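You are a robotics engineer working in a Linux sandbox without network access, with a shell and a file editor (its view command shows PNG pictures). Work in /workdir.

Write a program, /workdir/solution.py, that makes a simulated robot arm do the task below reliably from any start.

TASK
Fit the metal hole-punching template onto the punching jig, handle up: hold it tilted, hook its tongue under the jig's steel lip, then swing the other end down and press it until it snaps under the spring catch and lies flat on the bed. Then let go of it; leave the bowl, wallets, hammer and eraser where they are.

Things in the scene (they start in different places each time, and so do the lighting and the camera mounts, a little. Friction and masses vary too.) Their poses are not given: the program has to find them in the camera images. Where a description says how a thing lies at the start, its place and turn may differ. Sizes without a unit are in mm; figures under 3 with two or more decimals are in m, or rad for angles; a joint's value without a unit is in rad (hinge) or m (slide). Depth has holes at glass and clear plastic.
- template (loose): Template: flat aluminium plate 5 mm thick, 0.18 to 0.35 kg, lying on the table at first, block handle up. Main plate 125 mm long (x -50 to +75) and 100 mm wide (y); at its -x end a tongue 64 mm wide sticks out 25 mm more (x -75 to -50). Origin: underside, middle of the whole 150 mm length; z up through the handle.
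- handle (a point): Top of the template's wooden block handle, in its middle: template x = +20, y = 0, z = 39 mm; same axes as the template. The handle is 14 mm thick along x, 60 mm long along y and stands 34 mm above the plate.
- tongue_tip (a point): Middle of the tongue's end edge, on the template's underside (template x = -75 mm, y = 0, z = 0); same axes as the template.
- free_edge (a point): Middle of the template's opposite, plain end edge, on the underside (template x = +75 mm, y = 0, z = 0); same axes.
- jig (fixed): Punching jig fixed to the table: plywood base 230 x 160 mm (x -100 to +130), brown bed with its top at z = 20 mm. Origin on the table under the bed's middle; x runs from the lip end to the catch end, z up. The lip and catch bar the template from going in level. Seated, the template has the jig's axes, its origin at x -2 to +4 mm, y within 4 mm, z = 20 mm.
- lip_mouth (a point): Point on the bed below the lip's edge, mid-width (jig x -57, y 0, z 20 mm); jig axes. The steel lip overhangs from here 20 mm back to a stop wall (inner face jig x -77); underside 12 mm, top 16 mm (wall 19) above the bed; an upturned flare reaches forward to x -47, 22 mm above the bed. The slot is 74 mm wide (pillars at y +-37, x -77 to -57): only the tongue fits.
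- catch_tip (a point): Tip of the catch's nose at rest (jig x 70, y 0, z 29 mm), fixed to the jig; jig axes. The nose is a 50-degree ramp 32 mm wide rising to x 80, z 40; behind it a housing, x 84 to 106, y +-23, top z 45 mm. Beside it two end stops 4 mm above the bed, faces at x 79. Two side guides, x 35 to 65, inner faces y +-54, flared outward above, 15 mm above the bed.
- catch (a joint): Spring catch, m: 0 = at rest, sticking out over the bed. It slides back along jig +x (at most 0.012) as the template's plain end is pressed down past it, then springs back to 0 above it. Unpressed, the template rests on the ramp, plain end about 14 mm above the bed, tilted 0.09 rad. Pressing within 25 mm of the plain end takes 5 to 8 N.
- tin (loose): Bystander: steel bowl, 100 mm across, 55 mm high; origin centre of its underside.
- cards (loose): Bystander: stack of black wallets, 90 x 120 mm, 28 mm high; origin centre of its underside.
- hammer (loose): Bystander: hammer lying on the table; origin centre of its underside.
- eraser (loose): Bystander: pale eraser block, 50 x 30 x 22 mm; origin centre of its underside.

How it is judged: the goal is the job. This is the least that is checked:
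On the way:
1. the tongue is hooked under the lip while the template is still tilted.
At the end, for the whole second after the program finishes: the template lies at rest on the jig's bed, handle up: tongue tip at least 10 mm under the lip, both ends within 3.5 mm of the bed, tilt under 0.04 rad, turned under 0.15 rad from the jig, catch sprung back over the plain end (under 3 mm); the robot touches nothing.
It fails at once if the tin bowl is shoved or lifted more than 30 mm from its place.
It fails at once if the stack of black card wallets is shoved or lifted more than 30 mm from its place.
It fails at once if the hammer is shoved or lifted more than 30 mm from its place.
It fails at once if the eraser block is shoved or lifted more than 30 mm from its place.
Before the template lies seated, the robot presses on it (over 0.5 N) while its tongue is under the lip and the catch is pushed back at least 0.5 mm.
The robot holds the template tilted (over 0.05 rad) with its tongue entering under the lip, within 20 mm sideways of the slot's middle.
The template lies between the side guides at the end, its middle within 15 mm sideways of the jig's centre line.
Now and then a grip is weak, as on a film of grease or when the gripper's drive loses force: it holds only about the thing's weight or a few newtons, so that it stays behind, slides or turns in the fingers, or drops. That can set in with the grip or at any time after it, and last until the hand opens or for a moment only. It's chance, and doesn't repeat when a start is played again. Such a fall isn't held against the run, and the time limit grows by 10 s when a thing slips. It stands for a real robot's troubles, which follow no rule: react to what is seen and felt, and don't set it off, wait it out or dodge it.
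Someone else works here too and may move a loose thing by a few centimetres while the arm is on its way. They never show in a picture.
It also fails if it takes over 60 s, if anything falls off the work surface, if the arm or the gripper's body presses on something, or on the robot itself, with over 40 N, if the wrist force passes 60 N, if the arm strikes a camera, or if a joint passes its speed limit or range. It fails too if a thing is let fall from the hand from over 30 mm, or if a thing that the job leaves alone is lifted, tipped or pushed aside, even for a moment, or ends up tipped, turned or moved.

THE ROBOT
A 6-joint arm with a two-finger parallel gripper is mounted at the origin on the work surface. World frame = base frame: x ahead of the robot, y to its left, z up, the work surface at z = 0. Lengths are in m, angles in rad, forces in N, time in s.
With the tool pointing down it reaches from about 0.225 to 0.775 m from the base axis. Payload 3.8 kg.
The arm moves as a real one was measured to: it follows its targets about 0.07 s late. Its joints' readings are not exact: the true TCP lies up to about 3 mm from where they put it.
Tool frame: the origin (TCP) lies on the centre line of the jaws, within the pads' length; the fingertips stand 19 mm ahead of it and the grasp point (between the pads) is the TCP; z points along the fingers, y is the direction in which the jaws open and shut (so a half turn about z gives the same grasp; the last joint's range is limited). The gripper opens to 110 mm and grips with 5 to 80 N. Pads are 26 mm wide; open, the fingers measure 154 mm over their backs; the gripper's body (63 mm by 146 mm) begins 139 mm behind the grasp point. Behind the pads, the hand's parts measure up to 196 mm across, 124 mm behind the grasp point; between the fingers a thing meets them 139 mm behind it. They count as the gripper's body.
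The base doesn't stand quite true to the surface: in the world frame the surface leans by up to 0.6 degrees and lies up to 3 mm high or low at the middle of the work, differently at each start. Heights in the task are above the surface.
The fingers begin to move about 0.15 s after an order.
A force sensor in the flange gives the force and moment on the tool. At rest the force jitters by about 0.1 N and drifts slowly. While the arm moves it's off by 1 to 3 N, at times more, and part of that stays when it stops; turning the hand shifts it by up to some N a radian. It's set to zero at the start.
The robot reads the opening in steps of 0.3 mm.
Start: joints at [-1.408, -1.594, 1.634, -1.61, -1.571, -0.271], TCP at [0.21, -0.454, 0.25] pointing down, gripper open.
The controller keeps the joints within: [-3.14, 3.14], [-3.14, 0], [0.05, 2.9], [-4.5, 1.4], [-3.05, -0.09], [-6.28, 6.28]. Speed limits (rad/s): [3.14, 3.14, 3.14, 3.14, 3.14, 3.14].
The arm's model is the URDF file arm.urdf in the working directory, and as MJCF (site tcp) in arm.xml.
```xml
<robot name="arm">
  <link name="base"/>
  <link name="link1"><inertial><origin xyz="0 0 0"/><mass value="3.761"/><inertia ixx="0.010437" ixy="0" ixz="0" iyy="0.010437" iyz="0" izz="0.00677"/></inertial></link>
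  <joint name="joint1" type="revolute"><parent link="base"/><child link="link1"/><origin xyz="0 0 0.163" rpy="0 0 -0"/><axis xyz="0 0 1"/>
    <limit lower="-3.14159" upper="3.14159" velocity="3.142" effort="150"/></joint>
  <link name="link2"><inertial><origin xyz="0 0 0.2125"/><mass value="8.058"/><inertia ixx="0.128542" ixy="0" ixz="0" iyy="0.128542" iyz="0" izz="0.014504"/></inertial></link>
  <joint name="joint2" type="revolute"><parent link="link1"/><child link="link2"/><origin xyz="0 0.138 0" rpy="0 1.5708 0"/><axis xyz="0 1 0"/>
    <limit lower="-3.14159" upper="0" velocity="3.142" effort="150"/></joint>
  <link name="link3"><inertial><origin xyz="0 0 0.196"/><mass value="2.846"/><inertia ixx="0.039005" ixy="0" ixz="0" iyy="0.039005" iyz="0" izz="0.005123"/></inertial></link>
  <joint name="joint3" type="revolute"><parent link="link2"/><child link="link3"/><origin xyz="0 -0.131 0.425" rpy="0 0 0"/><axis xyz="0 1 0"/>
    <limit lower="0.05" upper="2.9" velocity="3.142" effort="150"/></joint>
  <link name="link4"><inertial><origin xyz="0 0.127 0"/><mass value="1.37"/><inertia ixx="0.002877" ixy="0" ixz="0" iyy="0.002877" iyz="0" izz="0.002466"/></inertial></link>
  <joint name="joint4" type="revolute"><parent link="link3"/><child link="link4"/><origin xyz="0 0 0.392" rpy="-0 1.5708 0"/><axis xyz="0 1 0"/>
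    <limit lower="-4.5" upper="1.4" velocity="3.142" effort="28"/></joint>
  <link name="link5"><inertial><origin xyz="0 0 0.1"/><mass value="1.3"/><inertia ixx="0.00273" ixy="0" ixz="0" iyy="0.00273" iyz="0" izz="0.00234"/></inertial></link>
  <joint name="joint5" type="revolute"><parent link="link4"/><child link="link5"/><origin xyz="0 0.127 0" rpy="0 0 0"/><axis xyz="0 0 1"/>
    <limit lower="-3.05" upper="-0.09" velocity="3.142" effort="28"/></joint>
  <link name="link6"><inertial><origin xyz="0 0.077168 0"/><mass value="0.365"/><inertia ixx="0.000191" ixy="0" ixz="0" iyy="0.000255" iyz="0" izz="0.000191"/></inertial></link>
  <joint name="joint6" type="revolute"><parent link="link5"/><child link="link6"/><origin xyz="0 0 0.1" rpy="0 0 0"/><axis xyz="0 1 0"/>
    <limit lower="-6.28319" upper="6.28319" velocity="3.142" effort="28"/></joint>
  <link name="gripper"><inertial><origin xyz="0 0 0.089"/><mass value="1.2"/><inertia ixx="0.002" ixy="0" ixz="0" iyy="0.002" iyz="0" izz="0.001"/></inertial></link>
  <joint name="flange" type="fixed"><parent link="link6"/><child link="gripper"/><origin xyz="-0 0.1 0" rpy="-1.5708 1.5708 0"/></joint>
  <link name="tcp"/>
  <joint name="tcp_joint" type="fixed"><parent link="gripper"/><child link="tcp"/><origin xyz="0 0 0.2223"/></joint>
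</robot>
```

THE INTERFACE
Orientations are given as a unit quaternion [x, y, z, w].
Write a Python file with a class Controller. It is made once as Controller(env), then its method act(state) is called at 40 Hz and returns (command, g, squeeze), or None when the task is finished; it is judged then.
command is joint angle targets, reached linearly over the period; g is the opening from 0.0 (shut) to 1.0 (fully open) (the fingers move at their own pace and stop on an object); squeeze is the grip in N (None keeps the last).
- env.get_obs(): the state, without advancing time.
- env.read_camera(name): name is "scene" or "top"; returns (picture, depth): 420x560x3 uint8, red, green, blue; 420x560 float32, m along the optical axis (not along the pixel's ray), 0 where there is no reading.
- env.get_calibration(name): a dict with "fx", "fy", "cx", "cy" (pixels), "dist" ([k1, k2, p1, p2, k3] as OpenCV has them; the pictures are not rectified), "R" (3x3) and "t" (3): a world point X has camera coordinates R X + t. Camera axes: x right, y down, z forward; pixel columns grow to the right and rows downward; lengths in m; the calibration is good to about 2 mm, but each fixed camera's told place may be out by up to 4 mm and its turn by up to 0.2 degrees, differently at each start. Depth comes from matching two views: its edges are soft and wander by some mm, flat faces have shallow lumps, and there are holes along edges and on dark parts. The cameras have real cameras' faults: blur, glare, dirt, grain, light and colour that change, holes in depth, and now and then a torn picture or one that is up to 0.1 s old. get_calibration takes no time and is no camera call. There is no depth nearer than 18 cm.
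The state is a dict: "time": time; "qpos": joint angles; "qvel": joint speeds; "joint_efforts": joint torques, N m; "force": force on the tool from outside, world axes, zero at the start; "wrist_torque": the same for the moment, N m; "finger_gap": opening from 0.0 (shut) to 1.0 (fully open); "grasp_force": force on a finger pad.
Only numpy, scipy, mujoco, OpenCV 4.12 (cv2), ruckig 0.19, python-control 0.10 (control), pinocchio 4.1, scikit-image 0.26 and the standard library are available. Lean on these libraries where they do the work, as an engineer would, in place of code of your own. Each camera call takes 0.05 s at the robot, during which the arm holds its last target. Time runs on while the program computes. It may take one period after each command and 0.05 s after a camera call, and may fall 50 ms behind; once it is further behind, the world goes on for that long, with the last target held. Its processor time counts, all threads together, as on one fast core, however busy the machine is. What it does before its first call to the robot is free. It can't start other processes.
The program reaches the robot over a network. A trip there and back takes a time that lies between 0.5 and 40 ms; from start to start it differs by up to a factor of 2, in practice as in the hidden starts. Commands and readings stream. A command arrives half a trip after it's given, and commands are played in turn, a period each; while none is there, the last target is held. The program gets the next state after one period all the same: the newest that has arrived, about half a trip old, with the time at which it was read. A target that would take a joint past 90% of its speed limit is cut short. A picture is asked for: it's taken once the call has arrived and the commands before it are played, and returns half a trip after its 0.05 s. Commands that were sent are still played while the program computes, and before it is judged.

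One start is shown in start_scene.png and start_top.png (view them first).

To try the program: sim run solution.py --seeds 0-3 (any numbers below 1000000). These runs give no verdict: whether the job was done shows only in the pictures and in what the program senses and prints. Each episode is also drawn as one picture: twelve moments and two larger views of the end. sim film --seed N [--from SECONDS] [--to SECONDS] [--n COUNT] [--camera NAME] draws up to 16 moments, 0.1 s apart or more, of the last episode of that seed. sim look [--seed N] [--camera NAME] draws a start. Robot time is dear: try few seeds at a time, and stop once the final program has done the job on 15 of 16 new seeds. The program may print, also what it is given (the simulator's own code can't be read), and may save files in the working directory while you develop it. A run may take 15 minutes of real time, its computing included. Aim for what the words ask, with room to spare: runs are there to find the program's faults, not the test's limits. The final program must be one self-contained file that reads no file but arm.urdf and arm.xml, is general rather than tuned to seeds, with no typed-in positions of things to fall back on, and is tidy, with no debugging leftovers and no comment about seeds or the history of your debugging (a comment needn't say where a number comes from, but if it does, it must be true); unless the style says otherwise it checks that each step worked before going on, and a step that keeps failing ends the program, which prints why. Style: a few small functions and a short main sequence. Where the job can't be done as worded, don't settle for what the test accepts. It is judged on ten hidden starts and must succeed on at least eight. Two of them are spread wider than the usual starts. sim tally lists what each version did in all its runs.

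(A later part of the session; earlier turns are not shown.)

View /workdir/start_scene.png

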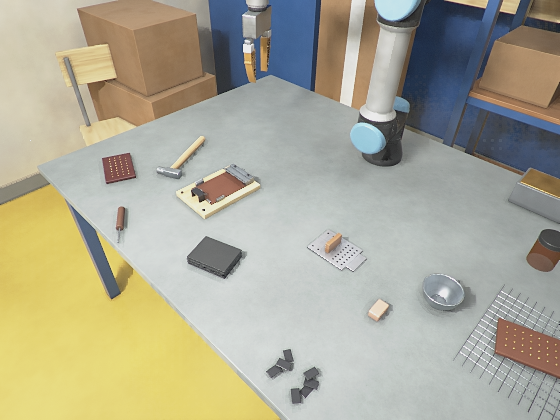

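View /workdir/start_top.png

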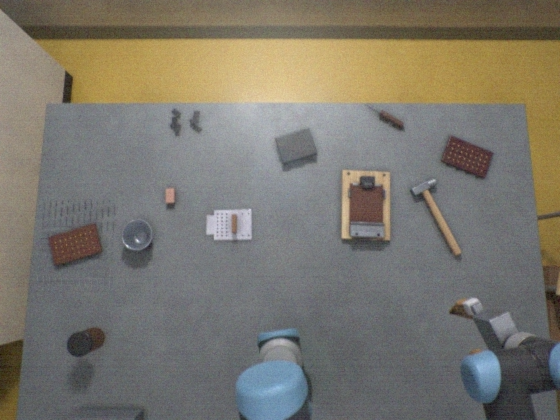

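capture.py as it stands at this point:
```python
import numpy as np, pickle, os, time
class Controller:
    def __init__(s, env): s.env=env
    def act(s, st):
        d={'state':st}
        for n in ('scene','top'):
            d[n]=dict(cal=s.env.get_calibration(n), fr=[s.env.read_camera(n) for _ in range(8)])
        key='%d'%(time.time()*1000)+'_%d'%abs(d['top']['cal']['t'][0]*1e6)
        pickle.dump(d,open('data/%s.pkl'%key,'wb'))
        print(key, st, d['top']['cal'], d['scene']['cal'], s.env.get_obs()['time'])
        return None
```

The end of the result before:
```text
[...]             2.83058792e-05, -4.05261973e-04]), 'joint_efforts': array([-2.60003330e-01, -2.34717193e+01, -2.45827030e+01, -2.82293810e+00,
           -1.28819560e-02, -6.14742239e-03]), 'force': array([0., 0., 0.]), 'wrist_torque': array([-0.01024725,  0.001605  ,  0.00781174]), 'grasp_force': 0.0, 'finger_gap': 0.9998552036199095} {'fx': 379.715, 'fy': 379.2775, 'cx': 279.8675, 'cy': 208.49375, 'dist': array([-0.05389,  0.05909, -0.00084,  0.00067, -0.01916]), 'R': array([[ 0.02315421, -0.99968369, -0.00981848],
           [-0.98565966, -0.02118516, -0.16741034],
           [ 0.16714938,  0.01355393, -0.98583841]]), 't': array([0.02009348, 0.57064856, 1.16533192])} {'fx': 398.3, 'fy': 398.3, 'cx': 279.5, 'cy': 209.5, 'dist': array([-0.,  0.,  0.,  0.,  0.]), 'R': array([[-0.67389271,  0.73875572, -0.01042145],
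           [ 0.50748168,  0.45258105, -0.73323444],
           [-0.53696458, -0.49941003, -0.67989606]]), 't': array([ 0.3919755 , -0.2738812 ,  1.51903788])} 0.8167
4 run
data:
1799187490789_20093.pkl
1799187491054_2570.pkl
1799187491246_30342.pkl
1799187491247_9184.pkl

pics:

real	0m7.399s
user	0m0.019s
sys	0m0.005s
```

```bash
cd /workdir; mv data/*_9184.pkl data/s0.pkl; mv data/*_30342.pkl data/s1.pkl; mv data/*_2570.pkl data/s2.pkl; mv data/*_20093.pkl data/s3.pkl
cat > v.py <<'E'
import pickle,numpy as np,cv2,warnings
warnings.simplefilter('ignore')
def cloud(c,D):
    K=np.array([[c['fx'],0,c['cx']],[0,c['fy'],c['cy']],[0,0,1]])
    u,v=np.meshgrid(np.arange(560.),np.arange(420.))
    r=cv2.undistortPoints(np.stack([u,v],-1).reshape(-1,1,2),K,c['dist']).reshape(420,560,2)
    P=np.dstack([r*D[...,None],D]); return (P-c['t'])@c['R']
if __name__=='__main__':
  rows=[]
  for s in range(4):
    d=pickle.load(open(f'data/s{s}.pkl','rb')); row=[]
    for n in('top','scene'):
        I=np.mean([f[0] for f in d[n]['fr']],0).astype('u1'); D=np.array([f[1] for f in d[n]['fr']]); D[D==0]=np.nan
        print(s,n,np.nanmedian(np.nanstd(D,0)[150:300,150:400]))
        P=cloud(d[n]['cal'],np.nanmedian(D,0)); z=P[...,2]
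        C=cv2.applyColorMap(np.clip(np.nan_to_num(z+.01)/.06*255,0,255).astype('u1'),cv2.COLORMAP_TURBO); C[np.isnan(z)]=0
        row+=[I[...,::-1],C]
    rows.append(np.hstack(row))
  cv2.imwrite('a.png',np.vstack(rows))
E
python v.py
```

View /workdir/a.png

```text
0 top 0.0028076218
0 scene 0.0027291495
1 top 0.0028956218
1 scene 0.002629241
2 top 0.0029237028
2 scene 0.002796084
3 top 0.002892644
3 scene 0.0027551544
```

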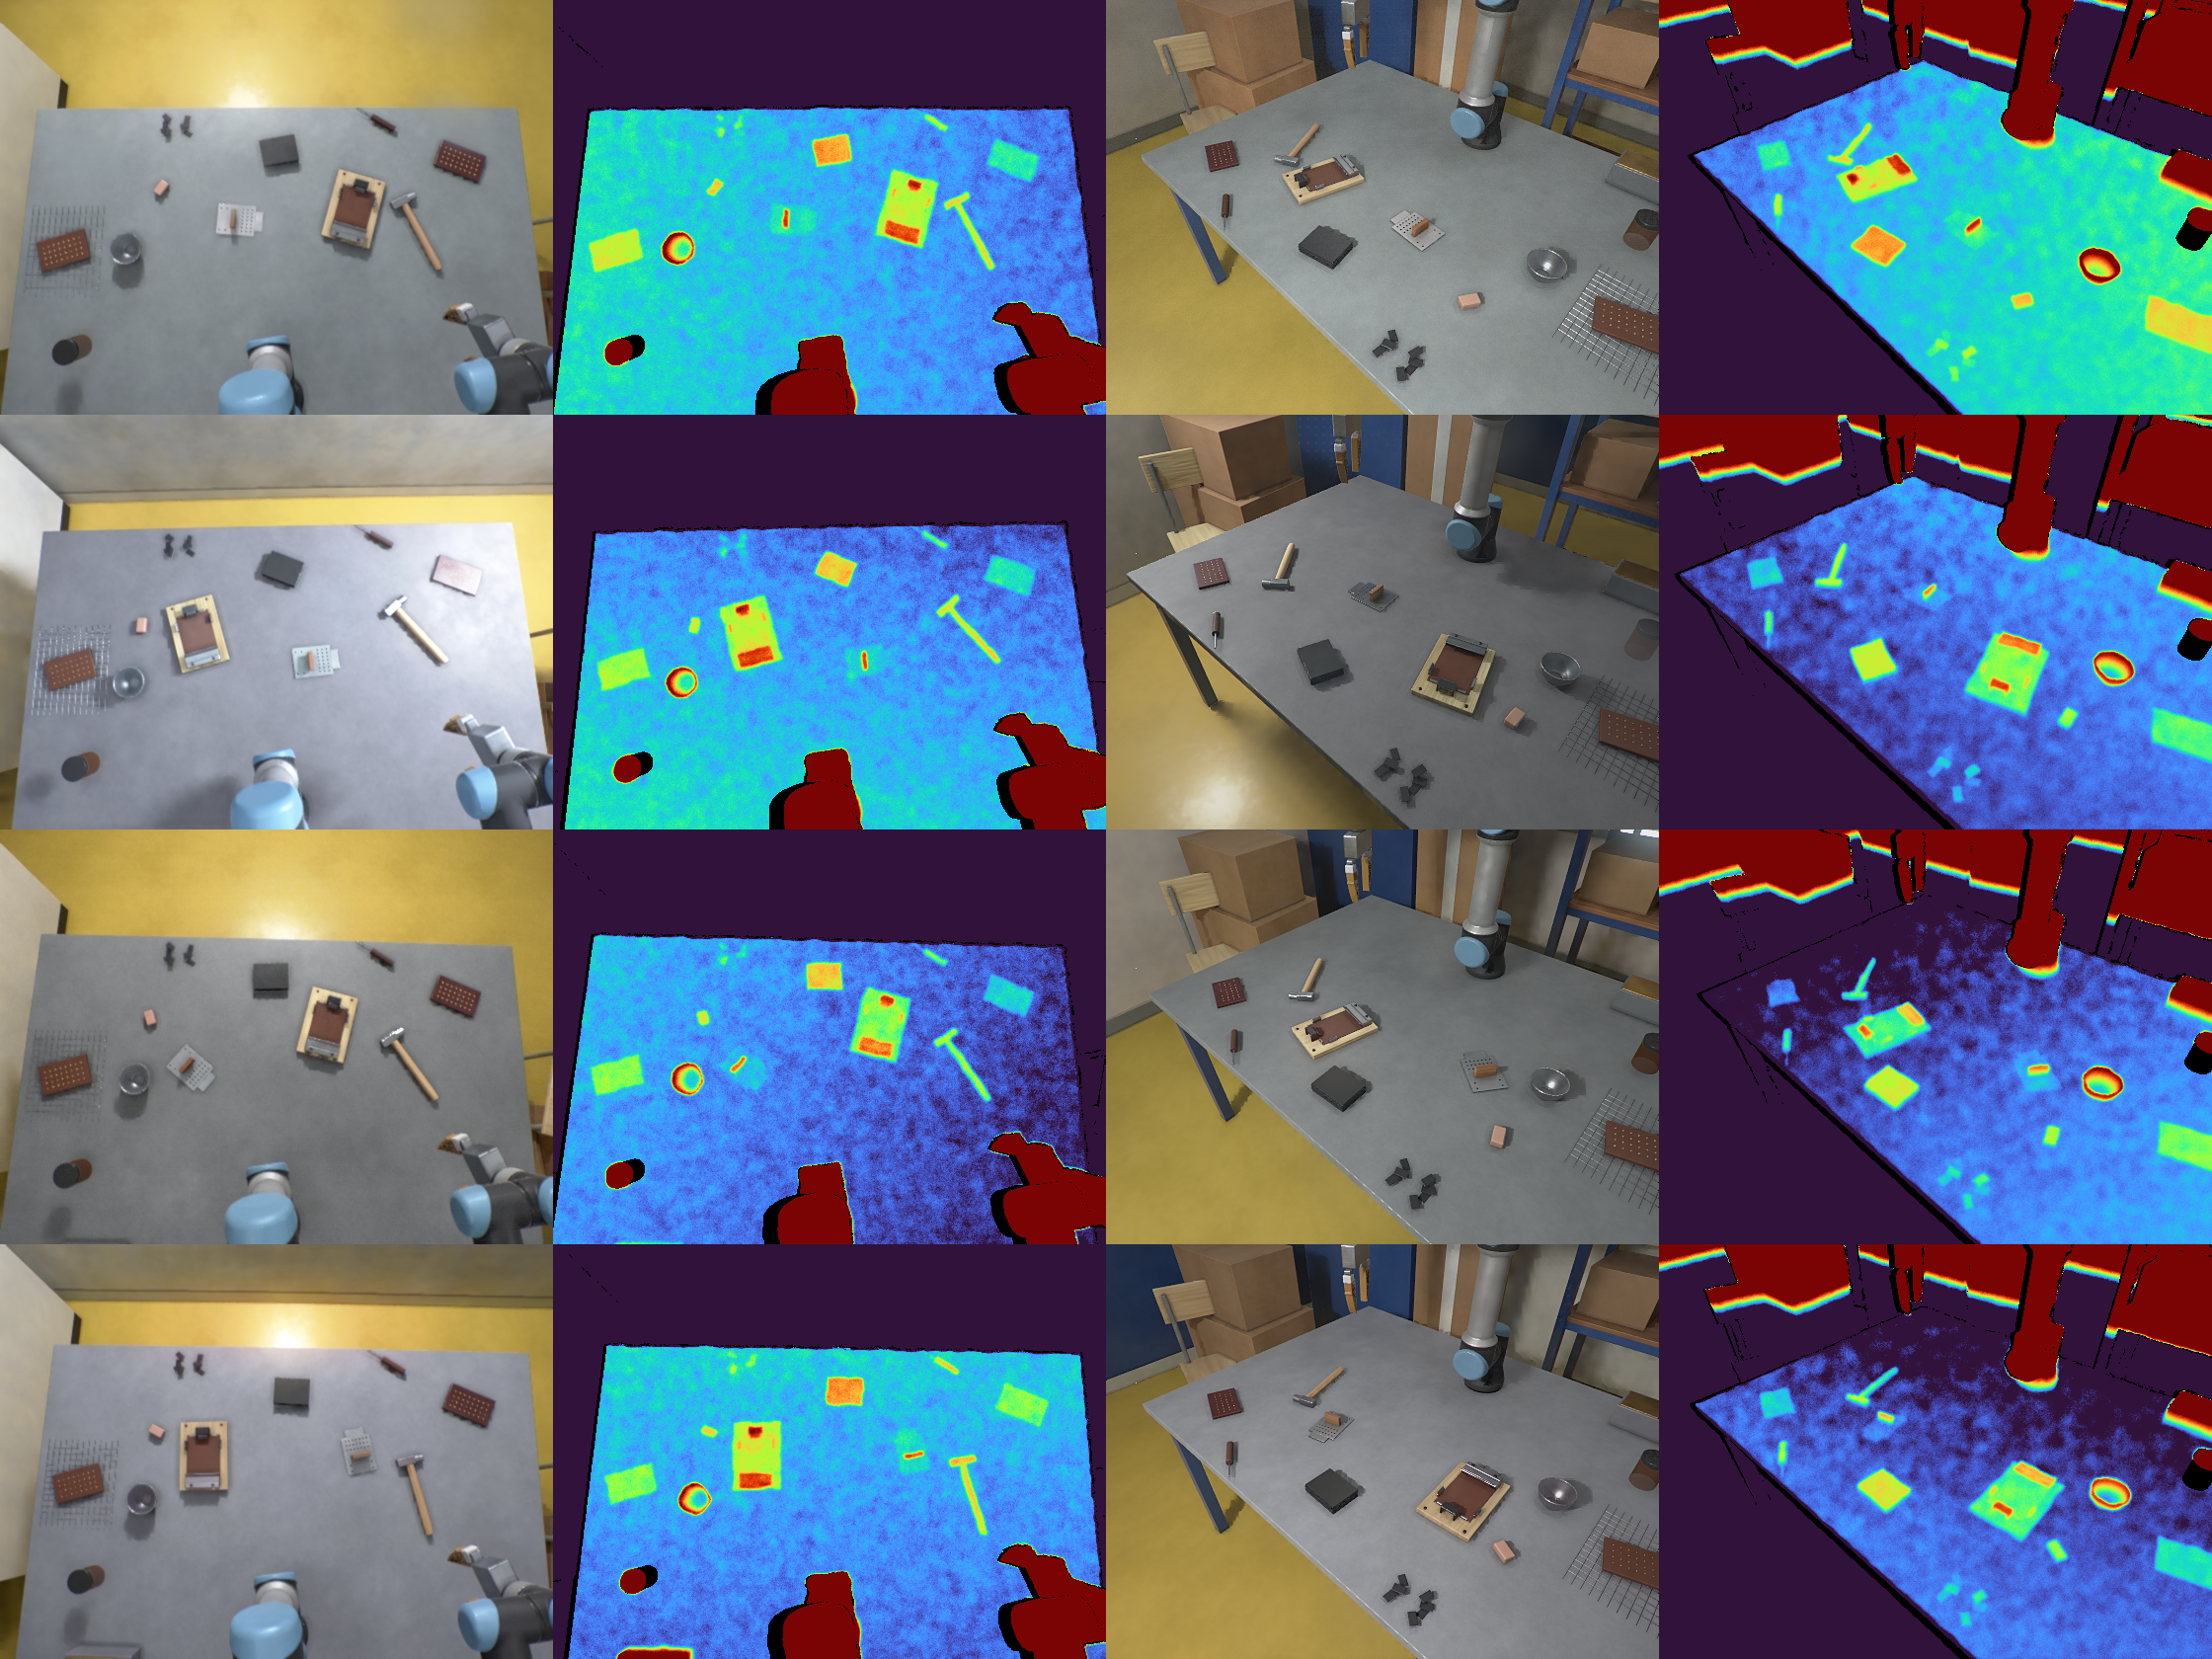

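```bash
cd /workdir; cat > v2.py <<'E'
from v import *
px={0:((243,222),(357,212)),1:((318,249),(199,221)),2:((192,242),(331,197)),3:((362,207),(206,213))}
def proj(c,X):
    K=np.array([[c['fx'],0,c['cx']],[0,c['fy'],c['cy']],[0,0,1]])
    return cv2.projectPoints(X.reshape(-1,3),cv2.Rodrigues(c['R'])[0],c['t'],K,c['dist'])[0].reshape(X.shape[:-1]+(2,)).astype('f4')
for o,(h,z0) in enumerate(((.1,.005),(.14,.02))):
  rows=[]
  for s in range(4):
    d=pickle.load(open(f'data/s{s}.pkl','rb')); row=[]
    for n in('top','scene'):
        I=np.mean([f[0] for f in d[n]['fr']],0).astype('u1'); D=np.array([f[1] for f in d[n]['fr']]); D[D==0]=np.nan
        P=cloud(d[n]['cal'],np.nanmean(D,0)); z=P[...,2]
        m=(abs(z)<.02)&(P[...,0]>.2)&(P[...,0]<.8)&(abs(P[...,1])<.5)
        for _ in range(4):
            A=np.c_[P[m][:,:2],np.ones(m.sum())]; pl=np.linalg.lstsq(A,z[m],rcond=None)[0]; r=z-P[...,:2]@pl[:2]-pl[2]; m&=abs(r)<.005
        if o==0:print(s,n,pl.round(4),(pl@[.5,0,1]).round(4), (-d[n]['cal']['R'].T@d[n]['cal']['t']).round(3))
        if n=='top': c=P[px[s][o][1],px[s][o][0]]
        g=np.linspace(h,-h,450); X,Y=np.meshgrid(c[0]+g,c[1]+g,indexing='ij')
        uv=proj(d[n]['cal'],np.dstack([X,Y,0*X+z0]))
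        C=cv2.applyColorMap(np.clip(np.nan_to_num(r+.005)/.055*255,0,255).astype('u1'),cv2.COLORMAP_TURBO); C[np.isnan(z)]=0
        row+=[cv2.remap(J,uv[...,0],uv[...,1],cv2.INTER_CUBIC) for J in (I[...,::-1],C)]
    rows.append(np.hstack(row))
  cv2.imwrite('ab'[o]+'.png',np.vstack(rows))
E
python v2.py
```

View /workdir/a.png

View /workdir/b.png

```text
0 top [0.0002 0.0066 0.0039] 0.004 [0.372 0.002 1.225]
0 scene [-0.0036  0.0073  0.0082] 0.0064 [1.209 0.602 0.847]
1 top [-0.0086  0.0033  0.0068] 0.0025 [0.367 0.02  1.246]
1 scene [-0.0082  0.0021  0.0021] -0.002 [1.217 0.585 0.799]
2 top [ 0.0053  0.0067 -0.0039] -0.0012 [0.364 0.028 1.247]
2 scene [ 0.0025  0.01   -0.0064] -0.0051 [1.227 0.606 0.834]
3 top [ 0.0095  0.0006 -0.0016] 0.0032 [0.367 0.016 1.245]
3 scene [ 0.0105  0.002  -0.0109] -0.0056 [1.219 0.593 0.836]
```

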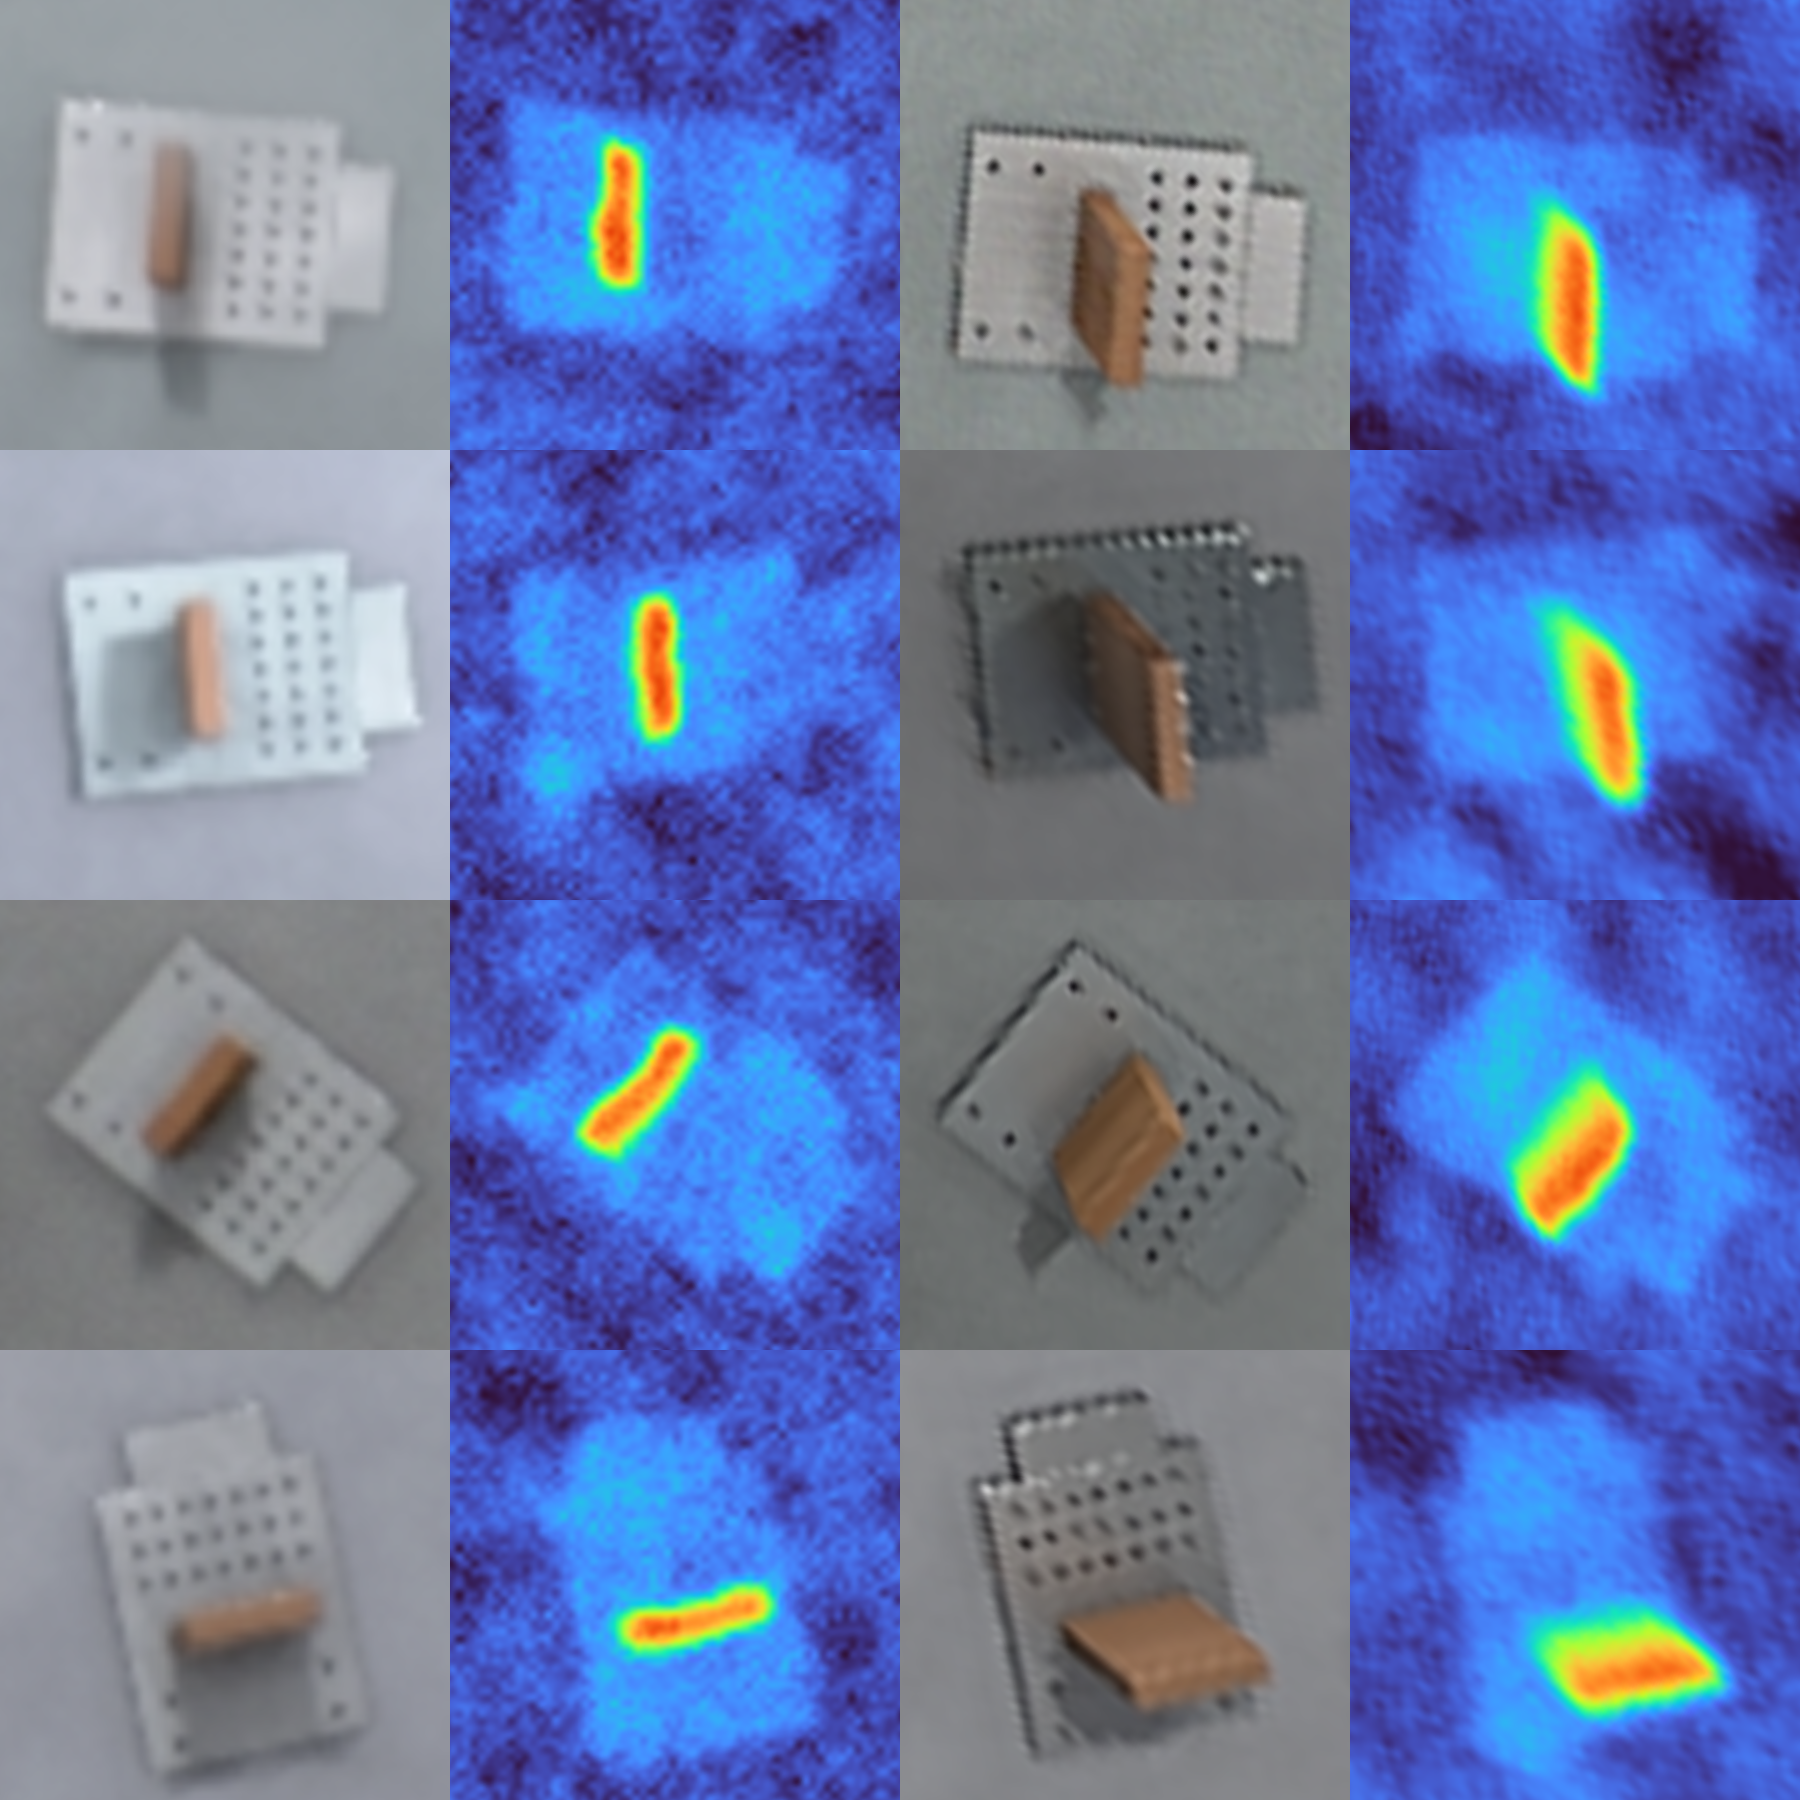

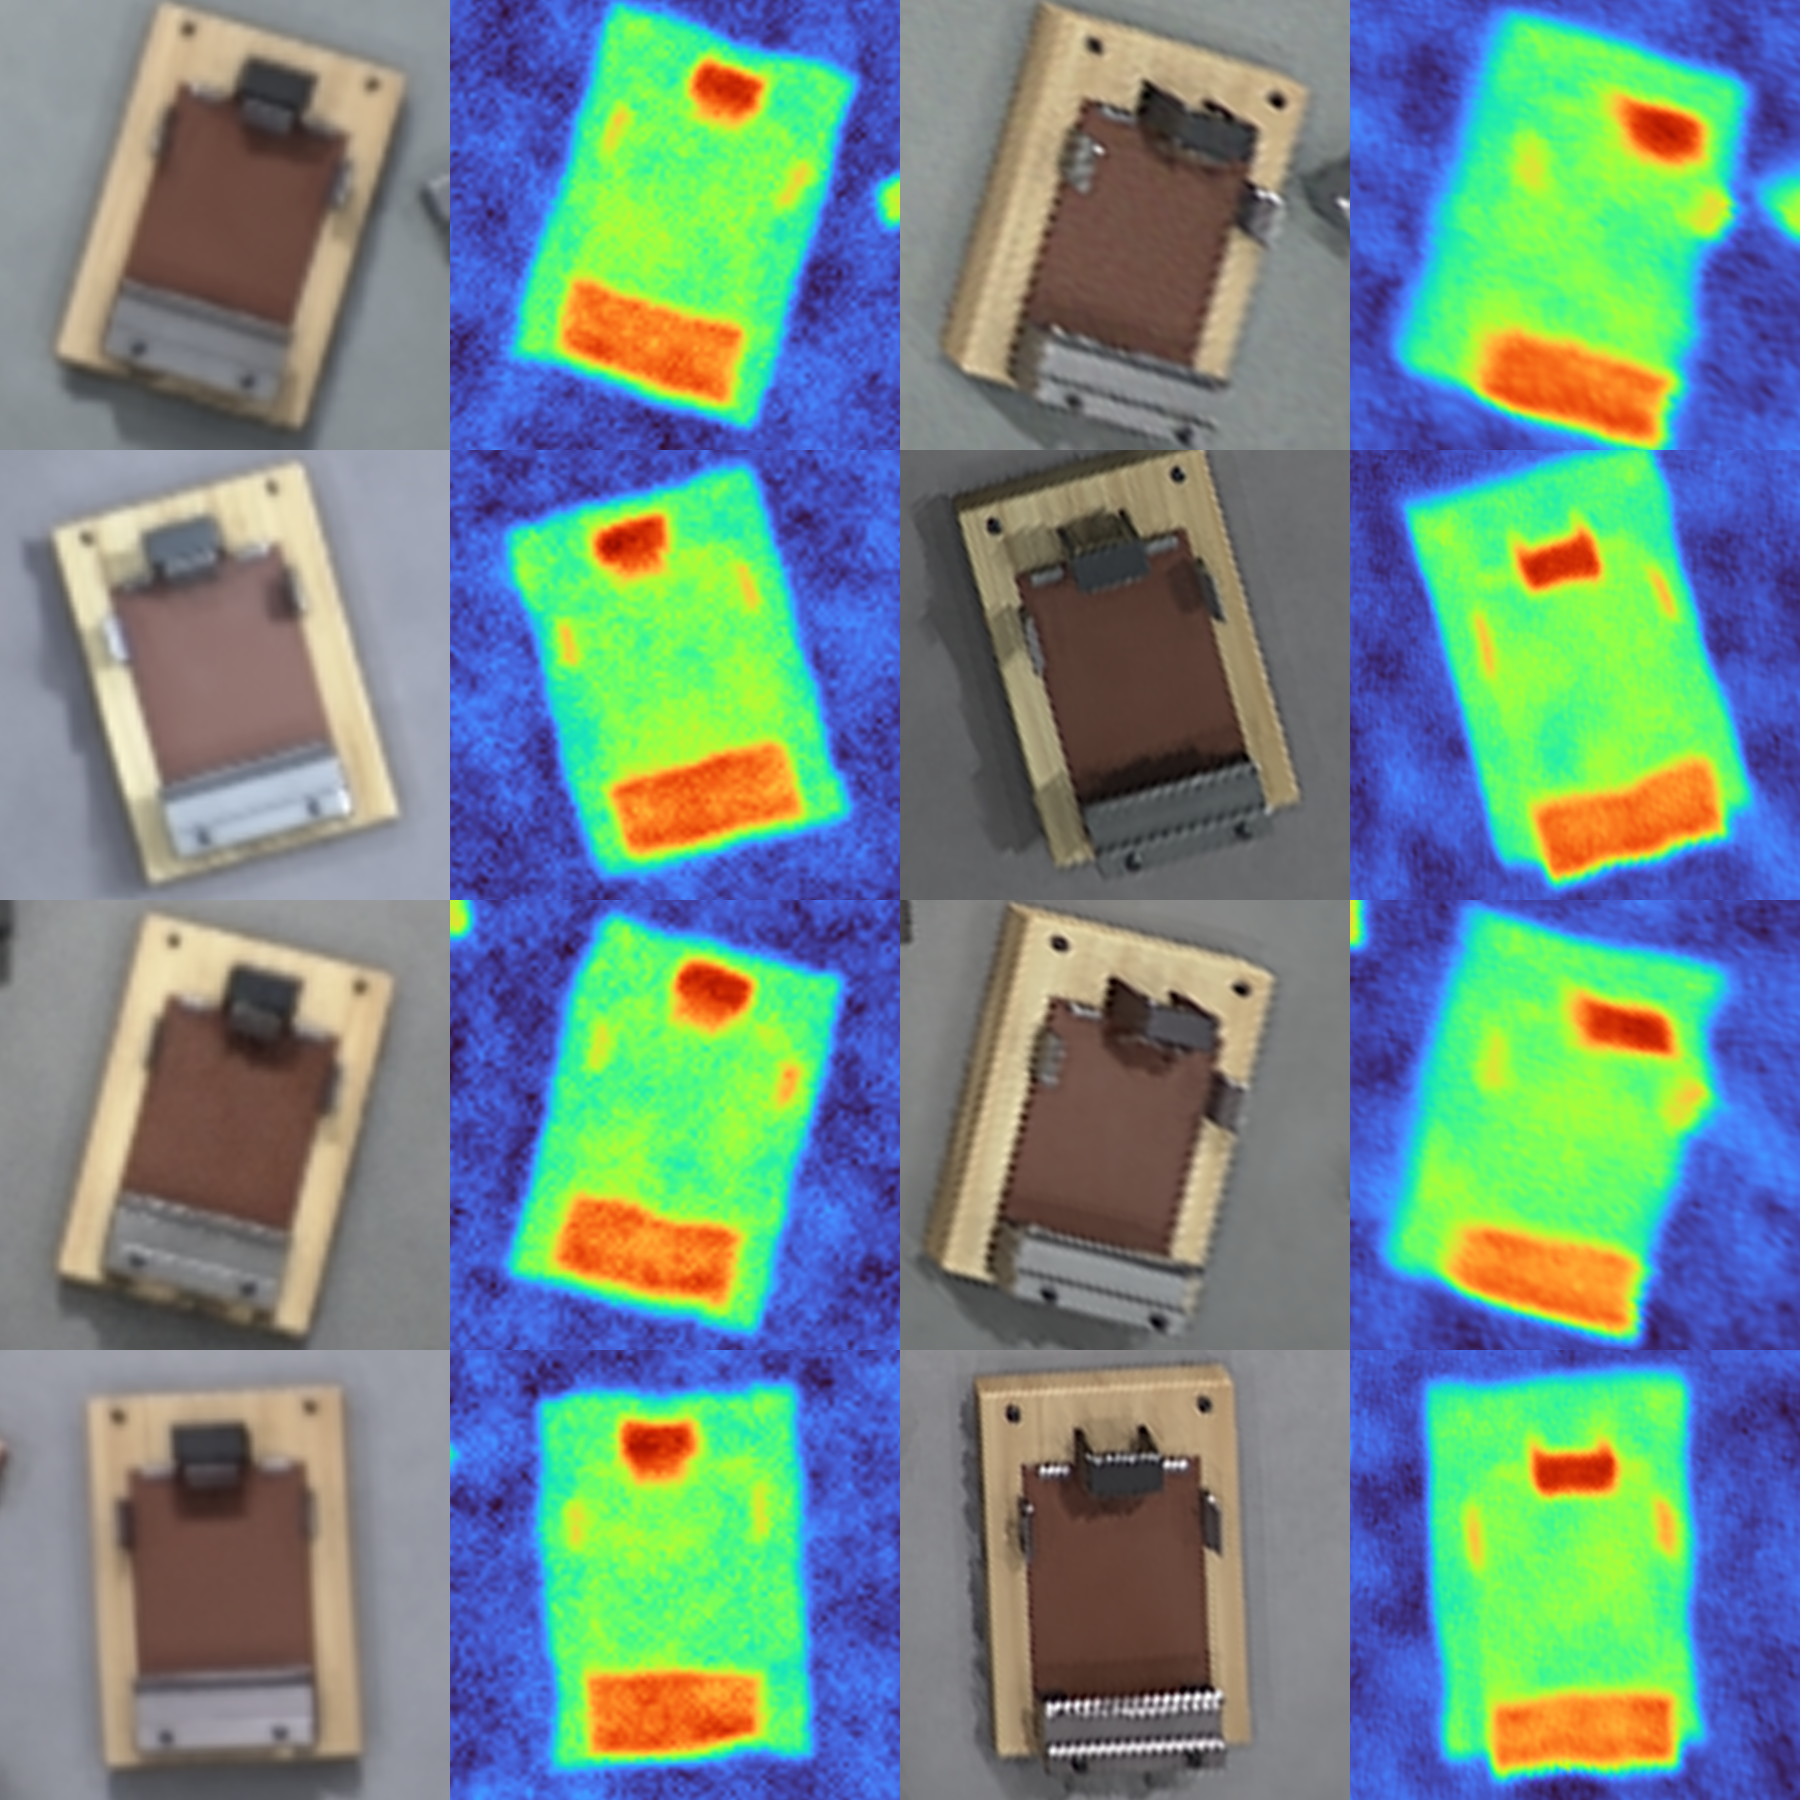

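```bash
cd /workdir; sed -i 's/print(key, .*/print("KEY",key)/' capture.py; sim run capture.py --seeds 4-11 > log.txt; python - <<'E'
import re,os
for s,k in re.findall(r'seed (\d+):.*?KEY (\S+)',open('log.txt').read(),re.S): os.rename(f'data/{k}.pkl',f'data/s{s}.pkl')
import pickle,numpy as np,cv2
ims=[]
for s in range(4,12):
    d=pickle.load(open(f'data/s{s}.pkl','rb'))
    ims.append(np.hstack([d[n]['fr'][0][0][...,::-1] for n in('top','scene')]))
cv2.imwrite('a.png',np.vstack([np.hstack(ims[i:i+2]) for i in range(0,8,2)]))
for s in range(4):
  d=pickle.load(open(f'data/s{s}.pkl','rb'))
  for n in('top','scene'):
    F=np.array([f[0] for f in d[n]['fr']],float); print(s,n,F.mean((1,2,3)).round(1),np.abs(F-np.median(F,0)).mean((1,2,3)).round(1))
E
python -c "import scipy;print(scipy.__version__)"
```

View /workdir/a.png

```text
0 top [140.3 140.3 140.3 140.3 140.3 140.3 140.3 140.3] [0.4 0.4 0.4 0.4 0.4 0.4 0.4 0.4]
0 scene [120.8 120.8 118.3 121.6 117.2 119.4 118.7 117.4] [7.1 9.4 6.2 8.  8.  6.2 9.4 7. ]
1 top [165.6 165.6 165.6 165.6 165.6 165.6 165.6 165.6] [0.4 0.4 0.4 0.4 0.4 0.4 0.4 0.4]
1 scene [98.2 97.9 98.8 98.  98.9 98.5 98.4 98.9] [1.6 2.3 1.3 1.9 1.9 1.3 2.3 1.6]
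2 top [128.8 128.7 129.3 128.5 129.5 128.6 129.  128.7] [2.8 3.1 3.2 2.7 3.7 2.7 3.6 2.8]
2 scene [105.3 104.6 105.5 105.  105.1 105.4 104.7 105.3] [1.3 1.8 1.1 1.5 1.5 1.1 1.8 1.3]
3 top [133.1 133.2 133.1 133.2 133.1 133.2 133.2 133.1] [0.8 0.8 0.8 0.8 0.8 0.8 0.8 0.8]
3 scene [110.5 109.8 110.8 110.2 110.6 110.7 110.  110.8] [1.5 2.2 1.3 1.7 1.7 1.2 2.1 1.5]
1.16.1
```

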